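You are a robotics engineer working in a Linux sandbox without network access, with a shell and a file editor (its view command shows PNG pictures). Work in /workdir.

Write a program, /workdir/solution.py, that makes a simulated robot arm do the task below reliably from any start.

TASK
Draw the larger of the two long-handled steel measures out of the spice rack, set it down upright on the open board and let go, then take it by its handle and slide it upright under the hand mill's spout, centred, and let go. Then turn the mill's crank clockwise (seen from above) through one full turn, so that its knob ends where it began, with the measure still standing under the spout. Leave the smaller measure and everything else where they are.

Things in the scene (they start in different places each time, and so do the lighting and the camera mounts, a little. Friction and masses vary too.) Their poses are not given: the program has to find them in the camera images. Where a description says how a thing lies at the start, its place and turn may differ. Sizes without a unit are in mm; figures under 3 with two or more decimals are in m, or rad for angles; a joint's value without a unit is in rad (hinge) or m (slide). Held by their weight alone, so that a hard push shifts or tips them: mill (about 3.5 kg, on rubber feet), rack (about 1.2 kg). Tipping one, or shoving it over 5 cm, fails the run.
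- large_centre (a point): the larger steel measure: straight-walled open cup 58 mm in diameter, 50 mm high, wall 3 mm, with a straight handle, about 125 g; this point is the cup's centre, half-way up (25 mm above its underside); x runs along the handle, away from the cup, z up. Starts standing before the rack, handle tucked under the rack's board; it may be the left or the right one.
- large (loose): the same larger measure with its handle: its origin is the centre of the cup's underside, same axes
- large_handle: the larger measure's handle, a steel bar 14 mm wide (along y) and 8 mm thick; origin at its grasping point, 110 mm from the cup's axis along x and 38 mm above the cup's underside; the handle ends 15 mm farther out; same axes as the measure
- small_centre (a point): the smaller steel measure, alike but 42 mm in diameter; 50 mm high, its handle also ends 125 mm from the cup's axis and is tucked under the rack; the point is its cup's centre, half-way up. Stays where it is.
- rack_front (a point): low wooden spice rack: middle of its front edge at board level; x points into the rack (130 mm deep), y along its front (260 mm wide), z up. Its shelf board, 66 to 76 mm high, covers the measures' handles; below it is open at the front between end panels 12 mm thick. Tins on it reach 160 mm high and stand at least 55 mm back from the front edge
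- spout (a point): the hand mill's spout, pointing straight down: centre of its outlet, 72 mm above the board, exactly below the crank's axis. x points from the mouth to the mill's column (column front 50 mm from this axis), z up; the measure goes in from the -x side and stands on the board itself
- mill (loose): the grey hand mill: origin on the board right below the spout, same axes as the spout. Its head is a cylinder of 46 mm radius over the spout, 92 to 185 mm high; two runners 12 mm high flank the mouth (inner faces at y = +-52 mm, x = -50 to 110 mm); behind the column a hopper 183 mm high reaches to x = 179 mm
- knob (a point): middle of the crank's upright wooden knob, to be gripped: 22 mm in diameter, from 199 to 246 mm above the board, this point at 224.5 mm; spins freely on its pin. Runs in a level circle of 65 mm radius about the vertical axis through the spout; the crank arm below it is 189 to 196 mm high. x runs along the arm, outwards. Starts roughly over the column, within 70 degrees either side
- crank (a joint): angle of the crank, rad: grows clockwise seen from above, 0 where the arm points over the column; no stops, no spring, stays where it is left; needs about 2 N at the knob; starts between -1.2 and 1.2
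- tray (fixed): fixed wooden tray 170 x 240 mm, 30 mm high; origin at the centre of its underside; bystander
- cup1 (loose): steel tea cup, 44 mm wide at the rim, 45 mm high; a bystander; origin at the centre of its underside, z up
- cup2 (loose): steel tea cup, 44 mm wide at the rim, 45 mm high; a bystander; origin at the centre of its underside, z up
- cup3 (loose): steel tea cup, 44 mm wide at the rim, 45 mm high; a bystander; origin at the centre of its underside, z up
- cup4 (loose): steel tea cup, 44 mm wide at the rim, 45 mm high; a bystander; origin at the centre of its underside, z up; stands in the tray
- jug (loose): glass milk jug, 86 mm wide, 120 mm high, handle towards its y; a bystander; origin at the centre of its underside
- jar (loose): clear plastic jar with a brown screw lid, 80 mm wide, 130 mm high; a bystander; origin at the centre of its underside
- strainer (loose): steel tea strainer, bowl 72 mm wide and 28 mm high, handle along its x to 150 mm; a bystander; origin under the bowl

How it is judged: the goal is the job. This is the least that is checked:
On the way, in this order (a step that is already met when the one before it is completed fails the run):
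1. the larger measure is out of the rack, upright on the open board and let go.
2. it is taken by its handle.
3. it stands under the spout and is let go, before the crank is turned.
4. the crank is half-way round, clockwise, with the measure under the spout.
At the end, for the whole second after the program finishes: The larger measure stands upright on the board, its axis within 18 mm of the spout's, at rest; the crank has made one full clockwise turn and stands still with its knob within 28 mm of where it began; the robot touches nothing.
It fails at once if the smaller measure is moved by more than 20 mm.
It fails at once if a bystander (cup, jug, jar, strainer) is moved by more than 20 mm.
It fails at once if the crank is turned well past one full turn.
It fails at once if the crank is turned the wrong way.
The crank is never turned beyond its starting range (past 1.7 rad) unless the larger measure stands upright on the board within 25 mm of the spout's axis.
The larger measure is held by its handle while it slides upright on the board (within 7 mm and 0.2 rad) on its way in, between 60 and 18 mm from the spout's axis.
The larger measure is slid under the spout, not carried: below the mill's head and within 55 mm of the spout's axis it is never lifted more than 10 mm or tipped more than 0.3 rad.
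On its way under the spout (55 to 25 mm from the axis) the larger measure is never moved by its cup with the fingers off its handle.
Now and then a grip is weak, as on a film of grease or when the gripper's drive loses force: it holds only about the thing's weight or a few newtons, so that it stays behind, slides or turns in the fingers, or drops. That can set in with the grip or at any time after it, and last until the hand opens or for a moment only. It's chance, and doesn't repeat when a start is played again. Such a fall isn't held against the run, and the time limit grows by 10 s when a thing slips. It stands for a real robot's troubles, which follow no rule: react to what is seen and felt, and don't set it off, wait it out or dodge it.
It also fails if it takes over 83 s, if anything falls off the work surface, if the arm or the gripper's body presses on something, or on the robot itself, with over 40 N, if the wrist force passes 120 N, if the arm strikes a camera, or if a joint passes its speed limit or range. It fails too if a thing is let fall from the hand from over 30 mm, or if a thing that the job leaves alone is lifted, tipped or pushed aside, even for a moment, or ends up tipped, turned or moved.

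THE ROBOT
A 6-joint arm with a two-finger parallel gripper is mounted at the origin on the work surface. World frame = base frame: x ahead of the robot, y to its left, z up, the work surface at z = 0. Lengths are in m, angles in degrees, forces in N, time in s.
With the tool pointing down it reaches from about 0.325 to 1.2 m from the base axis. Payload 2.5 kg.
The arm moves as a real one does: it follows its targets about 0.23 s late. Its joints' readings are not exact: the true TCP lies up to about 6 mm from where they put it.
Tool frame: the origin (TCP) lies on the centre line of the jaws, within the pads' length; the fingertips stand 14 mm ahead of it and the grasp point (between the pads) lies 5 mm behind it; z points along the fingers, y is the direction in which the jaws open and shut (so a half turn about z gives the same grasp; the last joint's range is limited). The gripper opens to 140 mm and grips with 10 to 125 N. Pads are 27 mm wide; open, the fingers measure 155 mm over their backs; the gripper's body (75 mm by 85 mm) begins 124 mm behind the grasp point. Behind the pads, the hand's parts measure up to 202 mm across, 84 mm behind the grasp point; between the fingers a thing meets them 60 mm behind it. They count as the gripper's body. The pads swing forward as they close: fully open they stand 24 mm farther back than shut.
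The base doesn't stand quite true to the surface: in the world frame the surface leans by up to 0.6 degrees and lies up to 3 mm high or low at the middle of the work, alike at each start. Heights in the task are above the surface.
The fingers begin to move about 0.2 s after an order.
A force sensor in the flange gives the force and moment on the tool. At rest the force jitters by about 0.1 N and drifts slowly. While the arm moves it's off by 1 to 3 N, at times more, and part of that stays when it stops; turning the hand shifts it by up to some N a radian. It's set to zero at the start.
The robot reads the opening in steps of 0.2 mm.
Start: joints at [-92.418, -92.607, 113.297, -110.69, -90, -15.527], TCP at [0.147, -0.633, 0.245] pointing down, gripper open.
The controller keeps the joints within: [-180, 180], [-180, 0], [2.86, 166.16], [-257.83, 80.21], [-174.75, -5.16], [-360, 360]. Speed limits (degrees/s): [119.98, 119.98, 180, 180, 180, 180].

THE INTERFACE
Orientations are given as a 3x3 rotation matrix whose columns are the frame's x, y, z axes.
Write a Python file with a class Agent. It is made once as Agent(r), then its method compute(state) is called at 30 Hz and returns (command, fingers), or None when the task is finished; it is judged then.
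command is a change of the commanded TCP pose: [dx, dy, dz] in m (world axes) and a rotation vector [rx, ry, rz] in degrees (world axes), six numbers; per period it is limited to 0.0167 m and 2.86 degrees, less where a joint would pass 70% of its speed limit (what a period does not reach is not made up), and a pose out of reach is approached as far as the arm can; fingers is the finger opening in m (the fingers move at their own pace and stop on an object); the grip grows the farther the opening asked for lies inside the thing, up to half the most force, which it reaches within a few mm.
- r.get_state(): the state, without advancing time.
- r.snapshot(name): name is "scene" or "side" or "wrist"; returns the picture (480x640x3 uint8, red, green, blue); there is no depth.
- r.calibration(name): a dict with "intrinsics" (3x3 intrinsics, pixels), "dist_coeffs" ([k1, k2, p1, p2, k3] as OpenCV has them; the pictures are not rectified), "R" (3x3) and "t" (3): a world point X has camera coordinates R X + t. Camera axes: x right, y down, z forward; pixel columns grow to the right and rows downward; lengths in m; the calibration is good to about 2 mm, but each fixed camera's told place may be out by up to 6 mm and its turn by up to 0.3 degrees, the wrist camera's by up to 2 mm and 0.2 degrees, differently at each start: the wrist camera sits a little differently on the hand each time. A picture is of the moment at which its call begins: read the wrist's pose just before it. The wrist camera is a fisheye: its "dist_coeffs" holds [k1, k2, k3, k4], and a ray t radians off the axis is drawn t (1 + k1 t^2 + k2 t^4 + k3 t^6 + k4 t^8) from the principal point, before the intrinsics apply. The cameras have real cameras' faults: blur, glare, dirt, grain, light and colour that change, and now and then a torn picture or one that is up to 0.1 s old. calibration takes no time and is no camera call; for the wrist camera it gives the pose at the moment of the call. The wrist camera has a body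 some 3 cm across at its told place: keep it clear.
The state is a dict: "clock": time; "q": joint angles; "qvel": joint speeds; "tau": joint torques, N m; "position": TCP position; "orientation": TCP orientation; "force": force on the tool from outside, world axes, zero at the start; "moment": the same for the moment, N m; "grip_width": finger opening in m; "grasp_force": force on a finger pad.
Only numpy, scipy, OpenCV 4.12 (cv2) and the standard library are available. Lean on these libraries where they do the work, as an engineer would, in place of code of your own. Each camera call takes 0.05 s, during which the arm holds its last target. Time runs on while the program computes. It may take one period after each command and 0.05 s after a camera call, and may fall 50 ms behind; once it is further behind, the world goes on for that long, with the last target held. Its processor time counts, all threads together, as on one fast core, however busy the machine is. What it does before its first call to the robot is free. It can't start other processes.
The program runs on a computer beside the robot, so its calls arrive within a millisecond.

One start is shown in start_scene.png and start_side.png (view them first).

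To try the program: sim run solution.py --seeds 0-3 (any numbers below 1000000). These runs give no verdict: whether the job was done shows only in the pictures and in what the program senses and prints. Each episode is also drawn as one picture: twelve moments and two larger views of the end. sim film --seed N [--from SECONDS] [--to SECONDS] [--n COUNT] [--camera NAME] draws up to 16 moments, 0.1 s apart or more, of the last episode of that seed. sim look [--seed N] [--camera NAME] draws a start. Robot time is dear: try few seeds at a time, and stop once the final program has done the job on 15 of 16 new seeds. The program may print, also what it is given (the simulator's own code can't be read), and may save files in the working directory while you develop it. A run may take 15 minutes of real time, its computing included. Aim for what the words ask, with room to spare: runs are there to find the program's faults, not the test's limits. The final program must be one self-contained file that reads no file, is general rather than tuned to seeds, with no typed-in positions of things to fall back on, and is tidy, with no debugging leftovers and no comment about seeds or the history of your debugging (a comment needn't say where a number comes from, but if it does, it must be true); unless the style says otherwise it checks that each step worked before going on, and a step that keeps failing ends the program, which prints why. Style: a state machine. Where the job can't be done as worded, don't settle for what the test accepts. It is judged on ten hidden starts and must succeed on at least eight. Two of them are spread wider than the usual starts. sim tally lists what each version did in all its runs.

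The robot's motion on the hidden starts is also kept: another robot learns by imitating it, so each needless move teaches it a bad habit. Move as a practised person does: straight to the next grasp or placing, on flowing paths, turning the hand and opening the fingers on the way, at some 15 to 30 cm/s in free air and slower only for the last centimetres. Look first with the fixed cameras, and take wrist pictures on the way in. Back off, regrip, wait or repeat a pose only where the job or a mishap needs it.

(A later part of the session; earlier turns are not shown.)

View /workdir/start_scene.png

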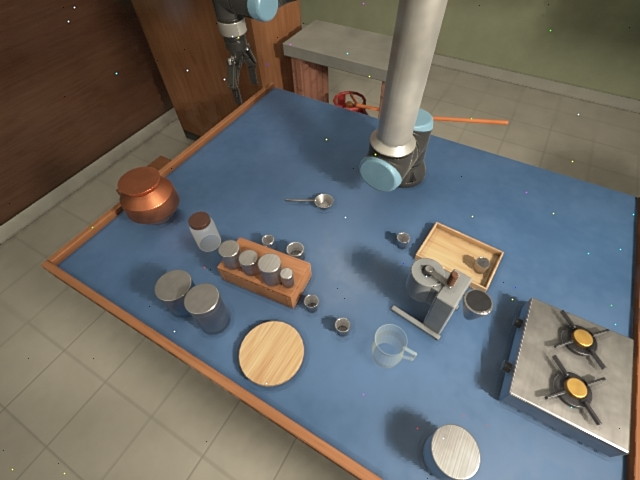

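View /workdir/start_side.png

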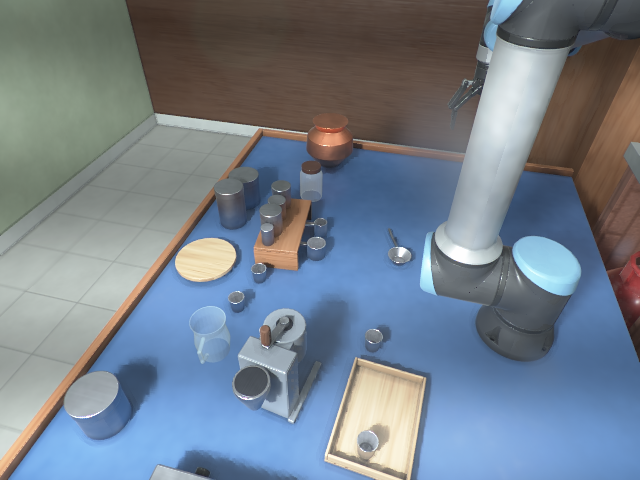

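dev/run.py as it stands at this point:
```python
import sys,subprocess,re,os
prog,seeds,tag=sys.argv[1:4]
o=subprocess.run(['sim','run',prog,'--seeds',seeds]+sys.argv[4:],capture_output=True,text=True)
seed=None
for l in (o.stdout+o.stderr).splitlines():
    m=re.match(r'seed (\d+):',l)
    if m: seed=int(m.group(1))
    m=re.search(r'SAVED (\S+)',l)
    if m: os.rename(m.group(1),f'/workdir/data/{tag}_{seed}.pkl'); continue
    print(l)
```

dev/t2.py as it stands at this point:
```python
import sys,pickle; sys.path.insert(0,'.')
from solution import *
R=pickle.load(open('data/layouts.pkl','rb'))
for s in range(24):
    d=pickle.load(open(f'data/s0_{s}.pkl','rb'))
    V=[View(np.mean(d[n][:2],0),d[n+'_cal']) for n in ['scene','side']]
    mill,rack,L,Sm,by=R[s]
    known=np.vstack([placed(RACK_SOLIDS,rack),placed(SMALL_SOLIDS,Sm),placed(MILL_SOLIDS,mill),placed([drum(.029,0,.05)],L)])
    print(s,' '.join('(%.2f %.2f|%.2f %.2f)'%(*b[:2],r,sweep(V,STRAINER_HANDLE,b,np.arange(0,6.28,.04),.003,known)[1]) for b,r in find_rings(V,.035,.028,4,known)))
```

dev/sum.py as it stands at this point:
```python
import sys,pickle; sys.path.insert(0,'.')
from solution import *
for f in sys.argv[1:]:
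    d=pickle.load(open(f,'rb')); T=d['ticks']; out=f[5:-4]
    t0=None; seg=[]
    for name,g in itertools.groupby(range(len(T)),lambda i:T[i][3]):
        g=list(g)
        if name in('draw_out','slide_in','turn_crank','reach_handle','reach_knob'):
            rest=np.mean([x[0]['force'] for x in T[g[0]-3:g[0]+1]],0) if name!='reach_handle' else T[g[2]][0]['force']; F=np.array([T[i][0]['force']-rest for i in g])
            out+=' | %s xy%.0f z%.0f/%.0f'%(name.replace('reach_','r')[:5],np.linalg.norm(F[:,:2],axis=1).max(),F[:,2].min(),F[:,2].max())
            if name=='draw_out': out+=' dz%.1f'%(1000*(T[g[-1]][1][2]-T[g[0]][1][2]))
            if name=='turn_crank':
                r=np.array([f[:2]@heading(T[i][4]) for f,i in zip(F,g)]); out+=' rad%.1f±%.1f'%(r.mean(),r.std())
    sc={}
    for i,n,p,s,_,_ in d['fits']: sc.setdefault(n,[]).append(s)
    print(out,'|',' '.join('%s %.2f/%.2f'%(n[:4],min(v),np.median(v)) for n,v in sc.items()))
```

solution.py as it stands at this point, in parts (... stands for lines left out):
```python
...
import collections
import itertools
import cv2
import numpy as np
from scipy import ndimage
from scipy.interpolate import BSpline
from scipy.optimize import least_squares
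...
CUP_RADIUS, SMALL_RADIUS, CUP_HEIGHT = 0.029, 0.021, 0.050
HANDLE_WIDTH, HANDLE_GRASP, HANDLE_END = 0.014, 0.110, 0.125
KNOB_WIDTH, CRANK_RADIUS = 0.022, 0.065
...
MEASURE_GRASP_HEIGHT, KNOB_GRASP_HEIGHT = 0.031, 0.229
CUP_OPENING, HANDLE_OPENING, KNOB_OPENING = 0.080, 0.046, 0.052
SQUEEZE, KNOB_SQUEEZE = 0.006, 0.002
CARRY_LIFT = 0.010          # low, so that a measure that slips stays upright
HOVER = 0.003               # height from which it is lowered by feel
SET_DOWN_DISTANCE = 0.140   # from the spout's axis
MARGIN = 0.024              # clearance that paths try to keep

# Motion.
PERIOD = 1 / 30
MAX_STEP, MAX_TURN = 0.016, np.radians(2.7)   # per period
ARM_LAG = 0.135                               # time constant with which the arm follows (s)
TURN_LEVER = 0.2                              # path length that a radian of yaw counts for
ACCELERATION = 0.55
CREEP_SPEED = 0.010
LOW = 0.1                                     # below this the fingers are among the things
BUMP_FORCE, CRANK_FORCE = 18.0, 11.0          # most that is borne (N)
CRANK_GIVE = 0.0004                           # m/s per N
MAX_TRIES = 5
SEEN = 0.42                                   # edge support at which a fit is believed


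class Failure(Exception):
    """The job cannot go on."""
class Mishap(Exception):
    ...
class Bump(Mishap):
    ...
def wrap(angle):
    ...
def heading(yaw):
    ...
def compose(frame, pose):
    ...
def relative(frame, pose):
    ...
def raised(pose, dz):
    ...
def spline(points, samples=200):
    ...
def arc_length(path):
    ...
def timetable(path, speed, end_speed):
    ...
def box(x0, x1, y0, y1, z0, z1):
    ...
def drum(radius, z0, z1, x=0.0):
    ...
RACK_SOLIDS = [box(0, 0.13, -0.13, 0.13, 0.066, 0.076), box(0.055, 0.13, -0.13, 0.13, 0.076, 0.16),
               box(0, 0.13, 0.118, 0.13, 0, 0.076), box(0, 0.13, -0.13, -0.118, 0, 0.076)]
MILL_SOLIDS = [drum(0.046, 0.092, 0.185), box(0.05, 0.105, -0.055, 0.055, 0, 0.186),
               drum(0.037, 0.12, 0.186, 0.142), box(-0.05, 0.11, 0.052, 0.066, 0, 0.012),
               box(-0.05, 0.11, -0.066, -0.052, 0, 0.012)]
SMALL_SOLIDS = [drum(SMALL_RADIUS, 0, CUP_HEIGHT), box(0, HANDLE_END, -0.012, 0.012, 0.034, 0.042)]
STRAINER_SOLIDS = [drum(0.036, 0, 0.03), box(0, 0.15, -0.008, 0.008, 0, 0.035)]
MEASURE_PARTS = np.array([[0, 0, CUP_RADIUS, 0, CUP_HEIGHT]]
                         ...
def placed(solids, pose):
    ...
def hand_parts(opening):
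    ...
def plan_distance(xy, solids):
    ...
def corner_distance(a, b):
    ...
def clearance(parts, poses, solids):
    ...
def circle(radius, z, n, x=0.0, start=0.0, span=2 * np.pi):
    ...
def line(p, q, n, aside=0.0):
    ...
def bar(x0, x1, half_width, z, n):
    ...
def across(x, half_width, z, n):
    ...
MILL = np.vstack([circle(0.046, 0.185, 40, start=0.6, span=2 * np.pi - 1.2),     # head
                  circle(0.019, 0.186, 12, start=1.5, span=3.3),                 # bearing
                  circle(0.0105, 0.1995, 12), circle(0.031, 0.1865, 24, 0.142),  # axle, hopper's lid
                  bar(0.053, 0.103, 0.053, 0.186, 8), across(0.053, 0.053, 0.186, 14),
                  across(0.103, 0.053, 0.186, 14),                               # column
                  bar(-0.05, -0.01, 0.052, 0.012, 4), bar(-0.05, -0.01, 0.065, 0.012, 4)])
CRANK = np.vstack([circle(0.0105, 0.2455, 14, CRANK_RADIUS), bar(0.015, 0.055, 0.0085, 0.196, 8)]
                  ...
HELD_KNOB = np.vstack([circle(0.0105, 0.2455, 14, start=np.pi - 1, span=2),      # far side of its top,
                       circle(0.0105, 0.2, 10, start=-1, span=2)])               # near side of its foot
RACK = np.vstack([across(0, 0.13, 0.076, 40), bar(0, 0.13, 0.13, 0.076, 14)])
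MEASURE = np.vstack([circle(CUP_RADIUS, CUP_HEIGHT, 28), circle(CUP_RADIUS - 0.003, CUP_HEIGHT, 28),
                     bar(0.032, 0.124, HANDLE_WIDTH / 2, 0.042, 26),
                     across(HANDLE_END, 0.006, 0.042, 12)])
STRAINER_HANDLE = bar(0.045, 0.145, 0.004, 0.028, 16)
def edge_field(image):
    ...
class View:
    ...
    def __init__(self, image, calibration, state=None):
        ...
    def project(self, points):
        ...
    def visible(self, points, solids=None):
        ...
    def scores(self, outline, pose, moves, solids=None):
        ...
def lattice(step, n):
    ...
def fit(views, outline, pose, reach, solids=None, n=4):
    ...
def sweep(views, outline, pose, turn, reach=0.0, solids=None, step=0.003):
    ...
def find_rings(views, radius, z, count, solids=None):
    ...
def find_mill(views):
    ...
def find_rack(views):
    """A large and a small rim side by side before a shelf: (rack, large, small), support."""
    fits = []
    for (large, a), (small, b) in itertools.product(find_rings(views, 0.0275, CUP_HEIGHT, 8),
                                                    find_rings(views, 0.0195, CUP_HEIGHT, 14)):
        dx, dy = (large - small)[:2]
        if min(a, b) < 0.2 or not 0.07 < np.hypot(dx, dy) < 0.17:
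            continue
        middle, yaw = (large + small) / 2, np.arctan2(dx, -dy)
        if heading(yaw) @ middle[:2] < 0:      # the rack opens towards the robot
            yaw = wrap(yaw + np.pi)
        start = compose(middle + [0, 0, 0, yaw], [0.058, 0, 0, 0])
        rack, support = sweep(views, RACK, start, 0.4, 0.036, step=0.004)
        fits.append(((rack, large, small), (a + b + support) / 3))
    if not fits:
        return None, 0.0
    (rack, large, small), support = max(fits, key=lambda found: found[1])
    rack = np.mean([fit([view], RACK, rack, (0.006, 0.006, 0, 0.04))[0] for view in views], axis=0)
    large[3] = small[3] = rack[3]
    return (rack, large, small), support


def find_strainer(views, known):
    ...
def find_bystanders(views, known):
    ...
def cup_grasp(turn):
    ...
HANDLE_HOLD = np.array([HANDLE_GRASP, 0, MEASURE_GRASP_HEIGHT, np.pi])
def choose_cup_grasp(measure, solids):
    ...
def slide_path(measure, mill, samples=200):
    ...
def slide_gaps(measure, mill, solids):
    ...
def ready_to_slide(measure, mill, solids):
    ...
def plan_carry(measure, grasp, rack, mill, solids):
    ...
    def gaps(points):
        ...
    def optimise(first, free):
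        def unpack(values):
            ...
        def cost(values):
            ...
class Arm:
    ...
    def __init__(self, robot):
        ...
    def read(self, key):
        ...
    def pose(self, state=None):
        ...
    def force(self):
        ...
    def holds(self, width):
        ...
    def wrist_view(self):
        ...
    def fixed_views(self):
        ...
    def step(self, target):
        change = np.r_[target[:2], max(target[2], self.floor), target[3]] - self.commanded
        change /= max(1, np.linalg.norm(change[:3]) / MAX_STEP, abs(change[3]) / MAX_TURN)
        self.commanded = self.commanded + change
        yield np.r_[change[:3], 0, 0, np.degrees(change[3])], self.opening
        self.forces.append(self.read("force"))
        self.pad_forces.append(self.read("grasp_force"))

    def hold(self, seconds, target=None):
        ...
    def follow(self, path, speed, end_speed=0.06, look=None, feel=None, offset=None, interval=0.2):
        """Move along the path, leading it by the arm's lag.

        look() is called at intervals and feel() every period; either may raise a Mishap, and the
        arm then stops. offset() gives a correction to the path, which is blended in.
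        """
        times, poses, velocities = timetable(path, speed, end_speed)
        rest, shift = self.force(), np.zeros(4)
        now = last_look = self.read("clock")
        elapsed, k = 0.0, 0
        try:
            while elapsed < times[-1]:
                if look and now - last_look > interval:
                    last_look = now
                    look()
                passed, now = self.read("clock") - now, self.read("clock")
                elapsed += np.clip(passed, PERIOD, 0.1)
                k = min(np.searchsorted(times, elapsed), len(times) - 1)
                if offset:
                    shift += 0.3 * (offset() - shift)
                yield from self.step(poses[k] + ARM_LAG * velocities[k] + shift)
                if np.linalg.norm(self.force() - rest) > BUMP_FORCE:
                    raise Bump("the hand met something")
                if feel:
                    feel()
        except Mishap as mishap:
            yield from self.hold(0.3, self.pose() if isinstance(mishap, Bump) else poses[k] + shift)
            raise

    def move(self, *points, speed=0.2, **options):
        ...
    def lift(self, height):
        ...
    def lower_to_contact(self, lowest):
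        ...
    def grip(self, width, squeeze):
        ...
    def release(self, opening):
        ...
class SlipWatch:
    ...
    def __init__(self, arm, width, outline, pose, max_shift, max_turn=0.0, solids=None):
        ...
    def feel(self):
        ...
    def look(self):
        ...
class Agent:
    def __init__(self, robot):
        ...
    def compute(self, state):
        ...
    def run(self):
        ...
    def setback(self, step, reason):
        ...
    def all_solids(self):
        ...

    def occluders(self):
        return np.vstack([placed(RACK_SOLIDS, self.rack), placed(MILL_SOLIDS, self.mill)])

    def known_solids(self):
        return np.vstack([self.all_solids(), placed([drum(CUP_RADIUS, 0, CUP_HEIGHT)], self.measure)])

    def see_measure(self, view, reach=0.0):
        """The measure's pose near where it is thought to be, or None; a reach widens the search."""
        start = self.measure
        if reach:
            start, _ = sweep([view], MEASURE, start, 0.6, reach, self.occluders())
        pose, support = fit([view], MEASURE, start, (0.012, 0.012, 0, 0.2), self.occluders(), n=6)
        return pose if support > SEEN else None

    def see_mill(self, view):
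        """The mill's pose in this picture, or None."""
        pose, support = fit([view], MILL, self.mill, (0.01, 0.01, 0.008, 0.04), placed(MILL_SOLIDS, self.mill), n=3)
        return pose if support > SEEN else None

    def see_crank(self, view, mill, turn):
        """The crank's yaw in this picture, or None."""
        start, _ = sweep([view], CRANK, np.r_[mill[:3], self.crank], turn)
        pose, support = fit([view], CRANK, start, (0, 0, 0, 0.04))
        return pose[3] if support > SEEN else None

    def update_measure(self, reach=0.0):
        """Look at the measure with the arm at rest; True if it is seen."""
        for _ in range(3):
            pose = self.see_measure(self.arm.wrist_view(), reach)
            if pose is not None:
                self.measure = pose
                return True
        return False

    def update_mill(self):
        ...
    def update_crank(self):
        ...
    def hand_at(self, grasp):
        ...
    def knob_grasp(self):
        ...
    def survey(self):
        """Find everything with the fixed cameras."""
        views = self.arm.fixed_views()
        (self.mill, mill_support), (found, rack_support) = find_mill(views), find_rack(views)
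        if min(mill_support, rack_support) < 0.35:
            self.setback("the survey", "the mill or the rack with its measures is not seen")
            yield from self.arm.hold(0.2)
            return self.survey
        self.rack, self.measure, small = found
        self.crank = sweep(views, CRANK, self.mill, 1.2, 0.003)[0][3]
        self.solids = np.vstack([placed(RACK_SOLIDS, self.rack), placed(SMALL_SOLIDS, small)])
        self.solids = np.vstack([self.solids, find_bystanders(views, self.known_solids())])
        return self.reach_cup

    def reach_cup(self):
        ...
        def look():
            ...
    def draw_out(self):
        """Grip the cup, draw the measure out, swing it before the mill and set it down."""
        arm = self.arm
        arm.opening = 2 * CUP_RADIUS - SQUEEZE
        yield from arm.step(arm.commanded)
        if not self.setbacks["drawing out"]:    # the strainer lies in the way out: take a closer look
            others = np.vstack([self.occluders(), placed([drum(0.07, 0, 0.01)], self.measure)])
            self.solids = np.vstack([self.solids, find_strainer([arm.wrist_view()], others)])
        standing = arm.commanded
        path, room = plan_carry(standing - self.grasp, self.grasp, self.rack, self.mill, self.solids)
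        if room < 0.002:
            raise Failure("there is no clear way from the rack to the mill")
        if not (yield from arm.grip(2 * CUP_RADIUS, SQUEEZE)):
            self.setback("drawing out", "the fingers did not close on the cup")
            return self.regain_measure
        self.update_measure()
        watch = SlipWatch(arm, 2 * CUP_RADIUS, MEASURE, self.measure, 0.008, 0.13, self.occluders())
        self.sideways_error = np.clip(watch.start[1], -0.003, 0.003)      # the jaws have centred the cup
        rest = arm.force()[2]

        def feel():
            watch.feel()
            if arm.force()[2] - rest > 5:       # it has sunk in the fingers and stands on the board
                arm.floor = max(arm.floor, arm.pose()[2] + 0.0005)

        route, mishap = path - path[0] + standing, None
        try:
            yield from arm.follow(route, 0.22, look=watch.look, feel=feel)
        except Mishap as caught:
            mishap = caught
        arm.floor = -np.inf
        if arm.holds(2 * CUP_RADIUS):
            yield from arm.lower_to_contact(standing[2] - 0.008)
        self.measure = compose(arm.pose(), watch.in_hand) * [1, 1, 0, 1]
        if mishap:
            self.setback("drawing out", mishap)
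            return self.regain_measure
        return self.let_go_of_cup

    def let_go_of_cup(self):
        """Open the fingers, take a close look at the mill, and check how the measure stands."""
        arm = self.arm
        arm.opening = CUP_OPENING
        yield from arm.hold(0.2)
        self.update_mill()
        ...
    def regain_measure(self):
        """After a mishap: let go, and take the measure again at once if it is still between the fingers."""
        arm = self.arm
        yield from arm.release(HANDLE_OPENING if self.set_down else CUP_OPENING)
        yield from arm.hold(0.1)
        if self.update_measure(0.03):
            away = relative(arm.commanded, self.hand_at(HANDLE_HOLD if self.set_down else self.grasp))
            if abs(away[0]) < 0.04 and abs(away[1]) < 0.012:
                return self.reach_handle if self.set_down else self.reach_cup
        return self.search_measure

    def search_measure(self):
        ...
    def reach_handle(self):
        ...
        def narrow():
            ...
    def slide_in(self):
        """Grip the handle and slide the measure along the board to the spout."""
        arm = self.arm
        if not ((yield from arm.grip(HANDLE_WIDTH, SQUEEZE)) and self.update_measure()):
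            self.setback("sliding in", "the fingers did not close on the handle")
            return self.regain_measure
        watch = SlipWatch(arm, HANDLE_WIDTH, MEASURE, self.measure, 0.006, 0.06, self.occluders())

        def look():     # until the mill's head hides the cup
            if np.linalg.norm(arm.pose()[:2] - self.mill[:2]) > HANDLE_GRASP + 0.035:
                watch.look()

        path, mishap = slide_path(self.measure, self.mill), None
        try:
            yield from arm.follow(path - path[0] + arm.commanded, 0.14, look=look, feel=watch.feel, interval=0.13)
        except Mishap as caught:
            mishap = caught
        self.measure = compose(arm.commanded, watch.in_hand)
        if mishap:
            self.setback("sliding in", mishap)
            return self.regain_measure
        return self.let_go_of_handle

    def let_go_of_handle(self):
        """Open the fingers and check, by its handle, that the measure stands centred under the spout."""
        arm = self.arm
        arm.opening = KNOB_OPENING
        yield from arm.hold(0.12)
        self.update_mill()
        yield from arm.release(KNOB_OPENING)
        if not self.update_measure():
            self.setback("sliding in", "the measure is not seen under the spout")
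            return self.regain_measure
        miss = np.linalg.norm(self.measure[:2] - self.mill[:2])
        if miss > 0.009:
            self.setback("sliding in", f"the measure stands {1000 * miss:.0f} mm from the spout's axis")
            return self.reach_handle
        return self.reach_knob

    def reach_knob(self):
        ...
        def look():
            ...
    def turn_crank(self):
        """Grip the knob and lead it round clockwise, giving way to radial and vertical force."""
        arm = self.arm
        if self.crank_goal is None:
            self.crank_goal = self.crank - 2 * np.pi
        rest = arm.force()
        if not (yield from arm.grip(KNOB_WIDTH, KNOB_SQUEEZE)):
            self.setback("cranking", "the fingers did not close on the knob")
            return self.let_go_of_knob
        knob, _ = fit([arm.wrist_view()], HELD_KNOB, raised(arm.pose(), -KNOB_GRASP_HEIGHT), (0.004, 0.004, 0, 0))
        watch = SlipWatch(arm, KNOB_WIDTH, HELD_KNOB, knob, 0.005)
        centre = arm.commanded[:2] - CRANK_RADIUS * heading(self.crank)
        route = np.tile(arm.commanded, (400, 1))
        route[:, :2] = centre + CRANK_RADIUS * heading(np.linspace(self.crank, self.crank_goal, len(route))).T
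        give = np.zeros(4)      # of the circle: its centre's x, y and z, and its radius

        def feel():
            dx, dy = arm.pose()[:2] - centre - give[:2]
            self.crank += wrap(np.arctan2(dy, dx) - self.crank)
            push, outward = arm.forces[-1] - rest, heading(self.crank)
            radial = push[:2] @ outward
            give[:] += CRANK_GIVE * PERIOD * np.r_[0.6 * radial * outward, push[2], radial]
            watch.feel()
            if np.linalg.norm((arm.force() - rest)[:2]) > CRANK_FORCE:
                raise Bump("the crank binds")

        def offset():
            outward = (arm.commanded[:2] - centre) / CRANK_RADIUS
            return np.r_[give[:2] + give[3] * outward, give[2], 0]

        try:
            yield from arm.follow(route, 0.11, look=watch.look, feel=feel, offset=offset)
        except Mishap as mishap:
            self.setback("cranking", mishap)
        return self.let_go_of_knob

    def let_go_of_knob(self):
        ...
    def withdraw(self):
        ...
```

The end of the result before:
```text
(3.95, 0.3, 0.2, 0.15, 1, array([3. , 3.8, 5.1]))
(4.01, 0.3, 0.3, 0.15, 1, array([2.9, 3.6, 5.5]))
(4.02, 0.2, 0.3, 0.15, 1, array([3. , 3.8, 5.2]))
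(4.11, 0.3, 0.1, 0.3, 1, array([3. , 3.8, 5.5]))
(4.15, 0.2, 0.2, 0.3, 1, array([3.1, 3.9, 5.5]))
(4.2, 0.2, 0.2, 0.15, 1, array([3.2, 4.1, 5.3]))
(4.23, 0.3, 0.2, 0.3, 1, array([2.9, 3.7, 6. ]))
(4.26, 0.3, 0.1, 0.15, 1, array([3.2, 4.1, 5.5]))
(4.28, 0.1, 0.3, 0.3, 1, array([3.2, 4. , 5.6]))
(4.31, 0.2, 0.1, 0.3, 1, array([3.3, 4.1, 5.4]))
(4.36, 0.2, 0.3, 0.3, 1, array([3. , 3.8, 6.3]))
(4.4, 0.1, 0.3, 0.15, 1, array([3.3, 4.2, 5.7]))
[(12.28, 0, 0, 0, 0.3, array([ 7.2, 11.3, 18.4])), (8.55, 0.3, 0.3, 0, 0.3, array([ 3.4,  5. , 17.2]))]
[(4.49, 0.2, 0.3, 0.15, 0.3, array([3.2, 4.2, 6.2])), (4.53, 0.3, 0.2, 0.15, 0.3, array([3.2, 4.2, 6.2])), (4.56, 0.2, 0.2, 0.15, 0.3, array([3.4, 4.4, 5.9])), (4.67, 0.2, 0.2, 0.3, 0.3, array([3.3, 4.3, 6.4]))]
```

```bash
cd /workdir; python3 - <<'E'
exec(open('dev/ed.py').read())
rep("""        change /= max(1, np.linalg.norm(change[:3]) / MAX_STEP, abs(change[3]) / MAX_TURN)
""","""        shift, turn = np.linalg.norm(change[:3]), abs(change[3])
        base_turn = shift / (0.9 * np.hypot(*self.commanded[:2]))       # the last joint makes up for it
        change /= max(1, shift / MAX_STEP, turn / MAX_TURN, (turn + base_turn) / MAX_WRIST_TURN)
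""")
rep("MAX_STEP, MAX_TURN = 0.016, np.radians(2.7)   # per period","MAX_STEP, MAX_TURN = 0.016, np.radians(2.7)   # per period, so that no command is cut short\nMAX_WRIST_TURN = np.radians(4.0)")
rep("""                    raise Bump("the hand met something")
""","""                    raise Bump("the hand met something")
                rest += 0.1 * (self.force() - rest)     # the sensor's zero wanders as the hand turns
""")
rep("18.0, 11.0 ","14.0, 12.0 ")
between("        give = np.zeros(4)      #","        try:\n            yield from arm.follow(route, 0.11","""        route[:, 2] += BOARD_SLOPE * (route[:, 0] - route[0, 0])
        give, rate = np.zeros(4), np.zeros(4)      # of the circle: its centre's x, y and z, and its radius

        def feel():
            dx, dy = arm.pose()[:2] - centre - give[:2]
            self.crank += wrap(np.arctan2(dy, dx) - self.crank)
            push, outward = arm.forces[-1] - rest, heading(self.crank)
            radial = push[:2] @ outward
            rate[:] = CRANK_GIVE * np.r_[radial * outward, 0.7 * push[2], radial]
            give[:] += rate * PERIOD
            watch.feel()
            if np.linalg.norm((arm.force() - rest)[:2]) > CRANK_FORCE:
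                raise Bump("the crank binds")

        def offset():
            ahead, outward = give + ARM_LAG * rate, (arm.commanded[:2] - centre) / CRANK_RADIUS
            return np.r_[ahead[:2] + ahead[3] * outward, ahead[2], 0]

""")
rep("CRANK_GIVE = 0.0004                           # m/s per N","CRANK_GIVE = 0.00023                          # m/s per N\nBOARD_SLOPE = 0.01                            # the board's measured rise along x, as the base stands")
between("    def see_measure(","    def see_mill(",'''    def see_measure(self, view, reach=0.0, lag=0.0):
        """The measure's pose near where it is thought to be, or None.

        A reach widens the search all round, a lag only backwards along the handle.
        """
        starts = compose(self.measure, np.outer(np.arange(0, lag + 1e-6, 0.012), [1, 0, 0, 0]))
        if reach:
            starts = [sweep([view], MEASURE, self.measure, 0.6, reach, self.occluders())[0]]
        pose, support = max((fit([view], MEASURE, start, (0.01, 0.01, 0, 0.16), self.occluders(), n=5)
                             for start in starts), key=lambda found: found[1])
        return pose if support > SEEN else None

''')
rep("def update_measure(self, reach=0.0):","def update_measure(self, **search):")
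rep("self.see_measure(self.arm.wrist_view(), reach)","self.see_measure(self.arm.wrist_view(), **search)")
rep("if self.update_measure(0.03):","if self.update_measure(lag=0.06) if self.set_down else self.update_measure(reach=0.03):")
rep("""        if not self.update_measure():
            self.setback("sliding in", "the measure is not seen under""","""        if not self.update_measure(lag=0.036):
            self.setback("sliding in", "the measure is not seen under""")
rep("[0.058, 0, 0, 0]","[0.048, 0, 0, 0]")
rep("room < 0.002","room < 0")
done()
E
cat > dev/t3.py <<'E'
import sys,pickle,glob,time; sys.path.insert(0,'.')
from solution import *
import solution as S
R=pickle.load(open('data/layouts.pkl','rb'))
for s in range(24):
    d=pickle.load(open(f'data/s0_{s}.pkl','rb'))
    V=[View(np.mean(d[n][:2],0),d[n+'_cal']) for n in ['scene','side']]; o=str(s)
    for vs in (V,V[:1],V[1:]):
        m,a=find_mill(vs); f,b=find_rack(vs)
        e=lambda p,q:1000*np.linalg.norm((p-q)[:2])
        o+=' | mill %.2f e%3.0f rack %.2f e%3.0f %3.0f'%(a,e(m,R[s][0]) if a else -1,b,e(f[0],R[s][1]) if b else -1,e(f[1],R[s][2]) if b else -1)
    print(o)
rng=np.random.default_rng(0)
for f in sorted(glob.glob('data/r[23]_*')):
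    d=pickle.load(open(f,'rb')); st=dict((n,t) for t,n in d['states'][::-1]); rows={'c':[],'h':[]}; fal=[]
    for i,n,p,sc,p0,sol in d['fits']:
        _,a,c,im=d['pics'][i]; hand=np.r_[a['position'],np.arctan2(a['orientation'][1,0],a['orientation'][0,0])]; t=a['clock']
        if n=='MEASURE':
            if st['draw_out']<t<st['let_go_of_cup']: rows['c'].append(relative(hand,p))
            if st['slide_in']<t<st['let_go_of_handle']: rows['h'].append(relative(hand,p))
            if i%3==0:
                ang=rng.uniform(0,6.28); v=View(cv2.imdecode(im,1),c,a); fal.append(fit([v],MEASURE,p+np.r_[.04*heading(ang),0,0],(.01,.01,0,.16),sol,n=5)[1])
    print(f,*['%s %.1fmm %.1fdeg'%(k,1000*np.linalg.norm((np.array(r)-r[0])[:,:2],axis=1).max(),np.degrees(abs(wrap((np.array(r)-r[0])[:,3])).max())) for k,r in rows.items()],'false',np.round(sorted(fal)[-4:],2))
E
python3 dev/t3.py
```

```text
0 | mill 1.07 e  0 rack 0.64 e  0   0 | mill 0.90 e  3 rack 0.83 e 84 103 | mill 1.24 e  3 rack 0.84 e  6   2
1 | mill 0.99 e  0 rack 0.75 e  0   0 | mill 0.93 e  3 rack 0.99 e138 172 | mill 1.04 e  3 rack 0.91 e  4   4
2 | mill 1.17 e  0 rack 0.74 e  1   0 | mill 1.16 e  4 rack 1.03 e127 103 | mill 1.19 e  4 rack 0.87 e  4   5
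3 | mill 1.09 e  0 rack 0.86 e  1   0 | mill 1.09 e  0 rack 0.95 e130  93 | mill 1.09 e  0 rack 0.89 e  4   5
4 | mill 1.02 e  0 rack 0.70 e  0   0 | mill 1.15 e  2 rack 0.89 e129 158 | mill 0.90 e  3 rack 0.71 e  5   2
5 | mill 0.96 e  0 rack 0.76 e  0   0 | mill 0.99 e  1 rack 0.64 e  2   5 | mill 0.93 e  1 rack 1.06 e  3   4
6 | mill 1.02 e  0 rack 0.74 e  0   0 | mill 1.00 e  2 rack 0.88 e 88 161 | mill 1.05 e  2 rack 0.80 e  2   0
7 | mill 1.23 e  0 rack 0.74 e  0   0 | mill 1.19 e  3 rack 0.91 e 78 152 | mill 1.27 e  2 rack 0.94 e  4  51
8 | mill 1.13 e  0 rack 0.68 e  0   0 | mill 1.04 e  6 rack 0.98 e100 177 | mill 1.22 e  6 rack 0.66 e192 279
9 | mill 1.14 e  0 rack 0.89 e  1   0 | mill 1.18 e  4 rack 1.02 e151 112 | mill 1.10 e  3 rack 1.06 e  5   2
10 | mill 1.12 e  0 rack 0.69 e  0   0 | mill 1.12 e  3 rack 0.90 e125 104 | mill 1.12 e  3 rack 0.84 e  5   6
11 | mill 1.17 e  0 rack 0.78 e  1   0 | mill 1.13 e  4 rack 0.92 e124  86 | mill 1.20 e  4 rack 0.99 e  4   2
12 | mill 1.19 e  0 rack 0.95 e  0   0 | mill 1.19 e  3 rack 0.97 e123  88 | mill 1.19 e  3 rack 1.07 e  0   0
13 | mill 1.24 e  0 rack 0.98 e  0   0 | mill 1.28 e  1 rack 1.11 e131  93 | mill 1.21 e  1 rack 1.05 e  1   0
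14 | mill 0.98 e  0 rack 0.72 e  0   0 | mill 0.92 e  2 rack 0.67 e  4   2 | mill 1.04 e  2 rack 0.90 e  4   8
15 | mill 1.12 e  0 rack 0.87 e  0   0 | mill 1.07 e  3 rack 0.91 e145  97 | mill 1.17 e  3 rack 0.96 e  2   2
16 | mill 1.10 e  0 rack 0.62 e  1   0 | mill 1.14 e  5 rack 0.70 e 16  16 | mill 1.06 e  5 rack 1.03 e  5   0
17 | mill 1.05 e  0 rack 0.58 e  0   0 | mill 1.18 e  3 rack 1.02 e 89  94 | mill 0.92 e  3 rack 0.56 e  6   2
18 | mill 1.02 e  0 rack 0.85 e  0   0 | mill 0.97 e  4 rack 0.79 e  2   2 | mill 1.06 e  4 rack 1.05 e  2   4
19 | mill 1.17 e  0 rack 0.71 e  1   0 | mill 1.06 e  5 rack 0.92 e125 172 | mill 1.27 e  5 rack 0.93 e  6  48
20 | mill 1.15 e  0 rack 0.76 e  0   0 | mill 1.02 e  1 rack 1.04 e129 157 | mill 1.29 e  1 rack 0.92 e  4   2
21 | mill 0.95 e  0 rack 0.58 e  0   0 | mill 1.07 e  2 rack 0.87 e131  95 | mill 0.83 e  2 rack 0.57 e  4   7
22 | mill 1.14 e  0 rack 0.87 e  0   0 | mill 1.12 e  2 rack 1.06 e144 115 | mill 1.15 e  2 rack 0.92 e  2   3
23 | mill 1.13 e  0 rack 0.78 e  0   0 | mill 1.08 e  1 rack 0.94 e128 166 | mill 1.18 e  1 rack 0.86 e  2  54
data/r2_6.pkl c 1.3mm 1.6deg h 0.6mm 0.3deg false [0.1  0.1  0.13 0.23]
data/r3_0.pkl c 3.4mm 1.3deg h 0.5mm 0.5deg false [0.22 0.23 0.27 0.37]
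data/r3_11.pkl c 1.1mm 1.8deg h 0.5mm 0.1deg false [0.14 0.14 0.15 0.27]
data/r3_12.pkl c 1.0mm 0.8deg h 0.3mm 0.2deg false [0.31 0.32 0.33 0.38]
data/r3_13.pkl c 2.9mm 3.4deg h 0.3mm 0.4deg false [0.34 0.37 0.4  0.5 ]
```

```bash
cd /workdir; python3 dev/an.py data/r3_13.pkl v | awk '$1>3 && $1<11'; python3 dev/an.py data/r3_0.pkl v | awk '$1>5 && $1<9' | cut -c1-120; python3 dev/an.py data/r3_13.pkl; cat > dev/t4.py <<'E'
import sys,pickle,glob,time; sys.path.insert(0,'.')
from solution import *
R=pickle.load(open('data/layouts.pkl','rb'))
for s in range(24):
    d=pickle.load(open(f'data/s0_{s}.pkl','rb'))
    views=[View(np.mean(d[n][:2],0),d[n+'_cal']) for n in ['scene','side']]; fits=[]
    for (i,(large, a)), (j,(small, b)) in itertools.product(enumerate(find_rings(views, 0.0275, CUP_HEIGHT, 8)),enumerate(find_rings(views, 0.0195, CUP_HEIGHT, 14))):
        dx, dy = (large - small)[:2]
        if not 0.07 < np.hypot(dx, dy) < 0.17: continue
        middle, yaw = (large + small) / 2, np.arctan2(dx, -dy)
        if heading(yaw) @ middle[:2] < 0: yaw = wrap(yaw + np.pi)
        rack, c = sweep(views, RACK, compose(middle + [0, 0, 0, yaw], [0.048, 0, 0, 0]), 0.4, 0.036, step=0.004)
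        fits.append((a+b+c,'%.2f(#%d) %.2f(#%d) %.2f e%.0f'%(a,i,b,j,c,1000*np.linalg.norm((large-R[s][2])[:2]))))
    print(s,len(fits),' | '.join(f[1] for f in sorted(fits)[::-1][:3]))
E
python3 dev/t4.py
```

View /workdir/pics/t2.png

```text
3.84 MEASURE [ 605.4 -221.6    0.     4.3] 1.11 [ -42.4  -22.6 -171.3  171.5]
3.96 MEASURE [ 605.1 -221.4    0.     3.1] 1.08 [ -24.6  -13.7 -149.8  172.1]
4.08 MEASURE [ 602.9 -222.1    0.     3.9] 1.16 [ -10.8   -7.5 -124.3  174.8]
4.19 MEASURE [ 604.9 -221.4    0.     2.3] 1.03 [ -6.1  -4.3 -96.8 175.1]
4.31 MEASURE [ 605.2 -222.6    0.     3.6] 0.97 [ -3.1  -1.1 -73.5 177.8]
5.44 MEASURE [ 606.1 -221.1    0.     2.9] 0.95 [ -0.9  -1.3 -31.4 179.3]
5.72 MEASURE [ 602.4 -220.     0.8    2.2] 0.98 [  1.   -1.3 -31.4 179.1]
5.94 MEASURE [ 593.6 -214.9    6.3   -4.1] 0.96 [  1.7  -1.8 -31.4 175.9]
6.16 MEASURE [ 573.1 -203.     9.7  -11.5] 1.16 [  1.9  -1.4 -31.4 176.5]
6.38 MEASURE [ 547.4 -185.5    9.9  -21.1] 1.19 [  2.1  -1.1 -31.4 176.9]
6.59 MEASURE [ 523.3 -164.5    9.9  -31.5] 1.19 [  1.8  -1.1 -31.4 176.8]
6.81 MEASURE [ 502.7 -138.     9.8  -41.3] 1.19 [  1.8  -1.1 -31.4 176.8]
7.03 MEASURE [ 489.  -104.4    9.8  -50.4] 1.08 [  2.   -1.3 -31.4 176.5]
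7.24 MEASURE [483.3 -65.6   9.6 -58.3] 1.01 [  1.8  -1.3 -31.4 176.4]
7.46 MEASURE [484.9 -25.    9.5 -65.5] 0.98 [  1.8  -1.3 -31.4 176.2]
7.67 MEASURE [490.9  13.8   9.5 -71.9] 1.02 [  1.8  -1.3 -31.4 176.6]
7.89 MEASURE [500.6  51.4   9.6 -79.6] 1.09 [  1.9  -1.3 -31.4 176.4]
8.11 MEASURE [513.7  86.5   9.7 -87.8] 1.10 [  1.9  -1.3 -31.4 176.4]
8.32 MEASURE [530.1 118.3   9.7 -96.4] 1.15 [  1.8  -1.2 -31.4 176.5]
8.54 MEASURE [ 550.3  147.5    9.7 -105.6] 1.17 [  1.9  -1.2 -31.4 176.5]
8.76 MEASURE [ 573.2  173.1    9.6 -114.9] 1.13 [  1.7  -1.2 -31.4 176.5]
8.97 MEASURE [ 593.2  193.4    8.4 -122.1] 1.03 [  1.6  -0.7 -31.4 177.2]
9.19 MEASURE [ 603.7  203.3    6.1 -126.2] 1.05 [  1.6  -0.7 -31.4 177.2]
9.41 MEASURE [ 609.   208.     3.9 -128.1] 1.08 [  1.6  -0.7 -31.4 177.2]
10.09 MILL [636.4 327.    4.3  85.7] 0.90 [110.7  48.2 -29.   31.9]
10.14 MILL [636.4 327.2   4.3  85.7] 0.89 [110.8  48.3 -29.   31.9]
10.19 MEASURE [ 611.5  211.2    4.3 -128.7] 1.17 [ 2.500e+00 -1.000e-01 -2.900e+01  1.775e+02]
5.09 MEASURE [ 548.8 -286.1    0.     6.3] 0.98 [  0.5  -0.5 -31.4 179.8]
5.38 MEASURE [ 547.1 -285.     0.7    5.9] 0.92 [  0.5  -0.3 -31.4 179.8]
5.59 MEASURE [ 538.6 -279.1    6.3    2.7] 1.02 [  0.5  -0.3 -31.4 179.3]
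5.81 MEASURE [ 516.6 -262.8    9.6   -4.8] 1.02 [  0.3  -0.4 -31.4 179. ]
6.03 MEASURE [ 489.5 -240.9    9.9  -14. ] 1.05 [  0.4  -0.6 -31.4 178.9]
6.24 MEASURE [ 464.5 -216.5   10.   -23.4] 0.91 [  0.3  -0.7 -31.4 178.9]
6.46 MEASURE [ 444.4 -188.2    9.9  -32.8] 0.88 [  0.3  -0.7 -31.4 178.9]
6.67 MEASURE [ 432.2 -155.2    9.8  -41.8] 0.88 [  0.3  -0.7 -31.4 178.9]
6.89 MEASURE [ 430.  -118.1    9.6  -50.5] 0.91 [  0.2  -0.4 -31.4 178.7]
7.11 MEASURE [436.6 -79.9   9.5 -58.1] 0.99 [  0.3  -0.5 -31.4 178.5]
7.33 MEASURE [448.9 -46.2   9.5 -64.2] 1.00 [ -2.8  -0.2 -31.4 179.2]
7.54 MEASURE [462.7  -9.8   9.6 -70.9] 0.98 [ -2.8  -0.  -31.4 179.3]
7.76 MEASURE [478.3  26.8   9.5 -77.5] 1.00 [-2.700e+00 -1.000e-01 -3.140e+01  1.794e+02]
7.97 MEASURE [492.   58.4   8.5 -83. ] 0.95 [ -2.6   0.2 -31.4 179.6]
8.19 MEASURE [499.4  75.1   6.3 -86.1] 0.89 [ -2.6   0.  -31.4 179.5]
8.41 MEASURE [503.4  83.9   3.8 -87.8] 0.93 [-2.800e+00 -1.000e-01 -3.140e+01  1.794e+02]
0 9 0.60(#0) 0.62(#4) 0.70 e0 | 0.51(#2) 0.84(#1) 0.25 e383 | 0.51(#3) 0.80(#2) 0.24 e447
1 6 0.85(#0) 0.55(#4) 0.86 e0 | 0.48(#2) 0.94(#0) 0.31 e281 | 0.46(#4) 0.94(#1) 0.31 e350
2 7 0.71(#0) 0.69(#4) 0.84 e0 | 0.60(#3) 0.89(#1) 0.33 e389 | 0.57(#4) 0.85(#2) 0.31 e475
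3 7 0.77(#0) 0.76(#3) 1.05 e0 | 0.77(#0) 0.39(#10) 0.43 e0 | 0.77(#0) 0.39(#11) 0.28 e0
4 8 0.71(#0) 0.56(#4) 0.82 e0 | 0.42(#5) 0.93(#0) 0.23 e337 | 0.52(#1) 0.72(#1) 0.23 e485
5 7 0.76(#0) 0.61(#4) 0.92 e0 | 0.49(#1) 0.72(#2) 0.26 e309 | 0.38(#6) 0.75(#1) 0.27 e221
6 7 0.85(#0) 0.62(#3) 0.75 e0 | 0.85(#0) 0.37(#11) 0.25 e0 | 0.85(#0) 0.40(#9) 0.14 e0
7 8 0.73(#0) 0.71(#4) 0.77 e0 | 0.56(#2) 0.92(#1) 0.30 e312 | 0.53(#3) 0.91(#2) 0.32 e242
8 6 0.86(#0) 0.53(#4) 0.64 e0 | 0.58(#1) 0.73(#2) 0.23 e345 | 0.48(#6) 0.77(#0) 0.23 e393
9 7 0.80(#0) 0.84(#0) 1.02 e0 | 0.46(#7) 0.76(#3) 0.39 e303 | 0.51(#5) 0.71(#4) 0.38 e370
10 13 0.63(#0) 0.59(#4) 0.86 e0 | 0.47(#2) 0.80(#0) 0.43 e311 | 0.44(#4) 0.74(#1) 0.44 e382
11 7 0.68(#0) 0.86(#2) 0.80 e0 | 0.57(#2) 0.91(#1) 0.19 e459 | 0.61(#1) 0.85(#3) 0.20 e360
12 13 0.95(#0) 0.96(#0) 0.94 e0 | 0.95(#0) 0.45(#8) 0.88 e0 | 0.46(#6) 0.54(#5) 0.91 e109
13 10 0.92(#0) 0.92(#0) 1.10 e0 | 0.92(#0) 0.47(#7) 0.46 e0 | 0.54(#2) 0.87(#2) 0.37 e354
14 9 0.64(#0) 0.69(#4) 0.83 e0 | 0.43(#4) 0.37(#9) 0.85 e108 | 0.40(#6) 0.84(#1) 0.26 e381
15 8 0.81(#0) 0.79(#2) 1.00 e0 | 0.58(#1) 0.84(#1) 0.29 e315 | 0.50(#3) 0.86(#0) 0.30 e399
16 9 0.56(#1) 0.45(#4) 0.85 e0 | 0.38(#7) 0.80(#0) 0.30 e575 | 0.49(#3) 0.64(#3) 0.30 e422
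17 6 0.57(#0) 0.61(#3) 0.58 e0 | 0.38(#5) 0.70(#2) 0.23 e513 | 0.57(#0) 0.36(#6) 0.27 e0
18 7 0.89(#0) 0.70(#3) 0.95 e0 | 0.46(#5) 0.80(#1) 0.34 e367 | 0.46(#3) 0.77(#2) 0.31 e269
19 2 0.73(#0) 0.62(#4) 0.78 e0 | 0.73(#0) 0.44(#7) 0.12 e0
20 9 0.85(#0) 0.72(#4) 0.72 e0 | 0.55(#3) 0.87(#1) 0.31 e308 | 0.62(#2) 0.77(#3) 0.31 e321
21 7 0.45(#0) 0.52(#2) 0.77 e0 | 0.36(#5) 0.52(#3) 0.28 e385 | 0.36(#5) 0.29(#13) 0.26 e385
22 5 0.83(#0) 0.75(#3) 1.02 e0 | 0.48(#7) 0.88(#2) 0.25 e452 | 0.58(#1) 0.74(#4) 0.27 e360
23 4 0.82(#0) 0.69(#4) 0.84 e0 | 0.53(#2) 0.88(#2) 0.26 e407 | 0.44(#5) 0.90(#1) 0.27 e315
```

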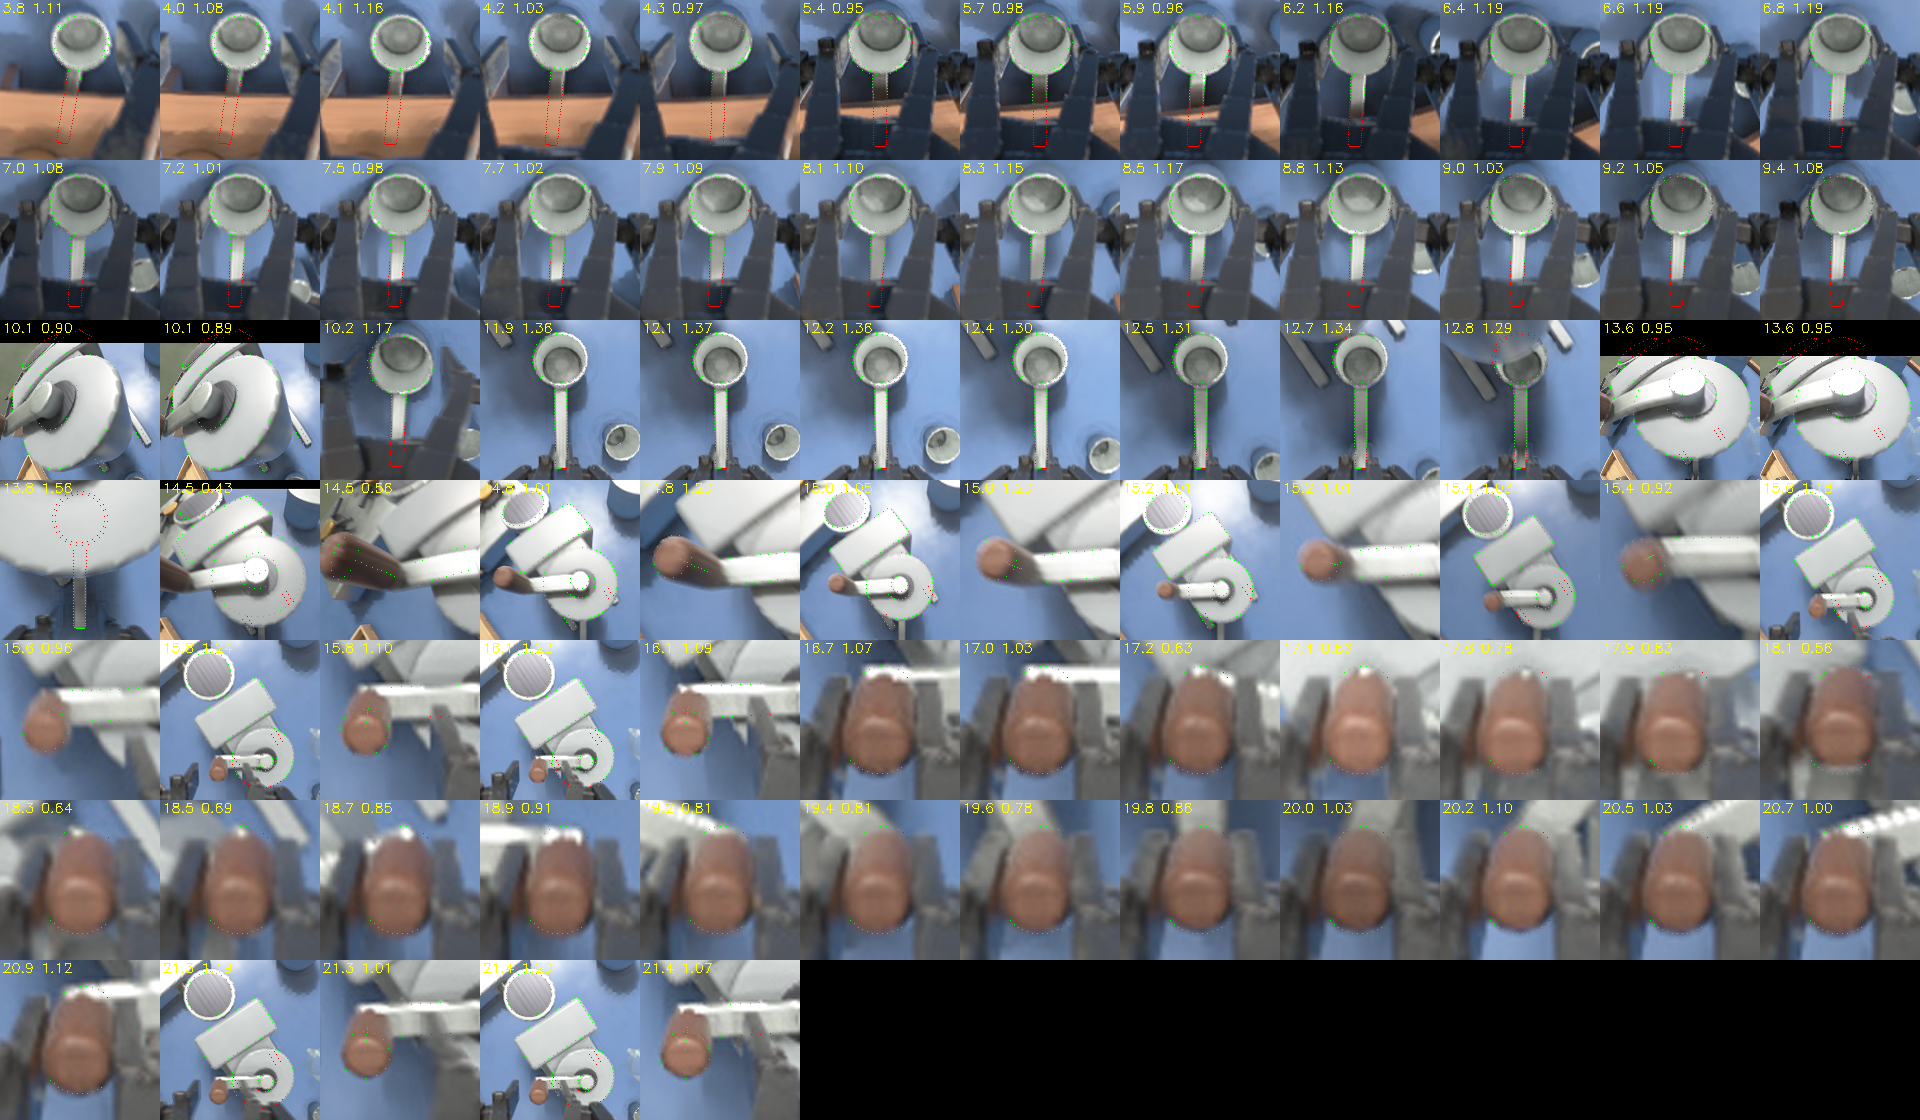

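```bash
cd /workdir; python3 - <<'E'
exec(open('dev/ed.py').read())
rep("(a + b + support) / 3","(a * b * max(support, 0) ** 2) ** 0.25")
rep("if min(a, b) < 0.2 or not 0.07","if not 0.07")
rep("< 0.35:\n            self.setback(\"the survey\"","< SEEN:\n            self.setback(\"the survey\"")
rep("0.008, 0.13, self.occluders())","0.006, 0.1, self.occluders())")
rep("arm.follow(route, 0.22, look=watch.look, feel=feel)","arm.follow(route, 0.22, look=watch.look, feel=feel, interval=0.13)")
rep("""placed(MILL_SOLIDS, self.mill), n=3)
        return pose if support > SEEN else None""","""placed(MILL_SOLIDS, self.mill), n=3)
        return pose if support > 0.7 * SEEN else None     # glare often wipes out its pale edges""")
done()
E
cat > dev/inj.py <<'E'

PLAN=PLAN_HERE
_B=Agent
class Agent(_B):
    def __init__(s,r):
        _B.__init__(s,r); s._inj=None; s._done=set(); s._t0=0; s._nm=None
        def gs():
            st=r.get_state()
            if s._inj and st['clock']<s._inj[2]: st=dict(st,grasp_force=20.)
            return st
        s.arm.robot.get_state=gs
    def compute(s,st):
        o=_B.compute(s,st)
        if o is None: return o
        if s._last!=s._nm: s._nm=s._last; s._t0=st['clock']
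        if s._nm in PLAN and s._nm not in s._done and st['clock']-s._t0>PLAN[s._nm][0]:
            w={'draw_out':.058,'slide_in':.014,'turn_crank':.022}[s._nm]; s._done.add(s._nm)
            s._inj=(w,st['clock']+PLAN[s._nm][2],st['clock']+0.2+PLAN[s._nm][1]); print('inject',s._nm,round(st['clock'],2))
        if s._inj:
            if o[1]>s._inj[0]+.005 or st['clock']>s._inj[1]: s._inj=None
            else: o=(o[0],s._inj[0]+.0006)
        return o
E
inj(){ sed "s/PLAN_HERE/$1/" dev/inj.py > dev/inj_.py; python3 dev/mk.py dev/inj_.py; python3 dev/run.py dev/dbg.py $2 inj; }
inj "dict(draw_out=(1.6,1,9),slide_in=(0.9,1,9),turn_crank=(1.8,1,9))" 3
inj "dict(draw_out=(0.6,0,9),slide_in=(1.35,1,9),turn_crank=(3.0,.3,.3))" 9
python3 dev/sum.py data/inj_*
```

```text
seed 3: ran (24.95 s, 1.13 s of it while the program computed)
  peaks (forces smoothed over 0.04 s; joint_speed as a share of its limit): {'wrist_N': 15.19, 'joint_speed': 0.41}
  printed:
    inject draw_out 6.37
    inject slide_in 11.8
    12.3 s, sliding in: it shifted in the fingers
    inject turn_crank 19.58
    21.1 s, cranking: it slipped from the fingers
    21.6 s, finding the crank: it is not seen
    22.8 s, finding the crank: it is not seen
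    23.0 s, finding the crank: it is not seen
    23.2 s, finding the crank: it is not seen
    23.4 s, finding the crank: it is not seen
    giving up in let_go_of_knob: finding the crank failed 5 times; the last time, it is not seen
    reach_cup@0.0 draw_out@4.8 let_go_of_cup@9.3 reach_handle@9.5 slide_in@10.9 regain_measure@12.3 reach_handle@12.7 slide_in@13.2 let_go_of_handle@14.9 reach_knob@15.3 turn_crank@17.8 let_go_of_knob@21.1 None@22.6
    miss mm [ 0.2 -3.2] turn deg 220.1 side -0.4
seed 3 drawn, picture: /workdir/pics/film_41_3.png
1 run
seed 9: ran (30.23 s, 1.27 s of it while the program computed)
  peaks (forces smoothed over 0.04 s; joint_speed as a share of its limit): {'wrist_N': 16.46, 'joint_speed': 0.37}
  printed:
    inject draw_out 5.66
    inject slide_in 12.39
    13.6 s, sliding in: the measure stands 24 mm from the spout's axis
    inject turn_crank 21.49
    22.2 s, cranking: it slipped from the fingers
    22.7 s, finishing the turn: 120 degrees are left
    24.3 s, cranking: the crank binds
    24.8 s, finishing the turn: 120 degrees are left
    done: the measure is under the spout and the crank has made its turn
    reach_cup@0.0 draw_out@5.0 let_go_of_cup@9.4 reach_handle@9.6 slide_in@11.0 let_go_of_handle@13.2 reach_handle@13.5 slide_in@14.3 let_go_of_handle@15.5 reach_knob@15.9 turn_crank@18.5 let_go_of_knob@22.2 reach_knob@22.6 turn_crank@23.6 let_go_of_knob@24.3 reach_knob@24.7 turn_crank@25.1 let_go_of_knob@27.4 withdraw@27.7 None@28.7
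    miss mm [ 0.3 -1.5] turn deg 359.7 side -0.9
seed 9 drawn, picture: /workdir/pics/film_42_9.png
1 run
inj_3 | draw_ xy7 z-2/10 dz0.2 | rhand xy2 z-2/1 | slide xy3 z-0/2 | rhand xy1 z-0/0 | slide xy3 z-0/2 | rknob xy3 z-3/3 | turn_ xy10 z-1/4 rad-0.8±2.8 | MEAS 0.34/1.04 MILL 0.80/1.20 CRAN 0.16/0.17 HELD 0.12/0.71
inj_9 | draw_ xy7 z-3/10 dz0.8 | rhand xy2 z-2/1 | slide xy3 z-1/1 | rhand xy2 z-1/1 | slide xy2 z-1/2 | rknob xy3 z-2/2 | turn_ xy8 z-5/3 rad0.4±2.7 | rknob xy2 z-1/1 | turn_ xy15 z-1/13 rad6.4±6.0 | rknob xy0 z-0/0 | turn_ xy10 z-2/10 rad1.8±3.4 | MEAS 0.58/0.99 MILL 0.68/0.96 CRAN 0.12/0.59 HELD 0.47/0.85
```

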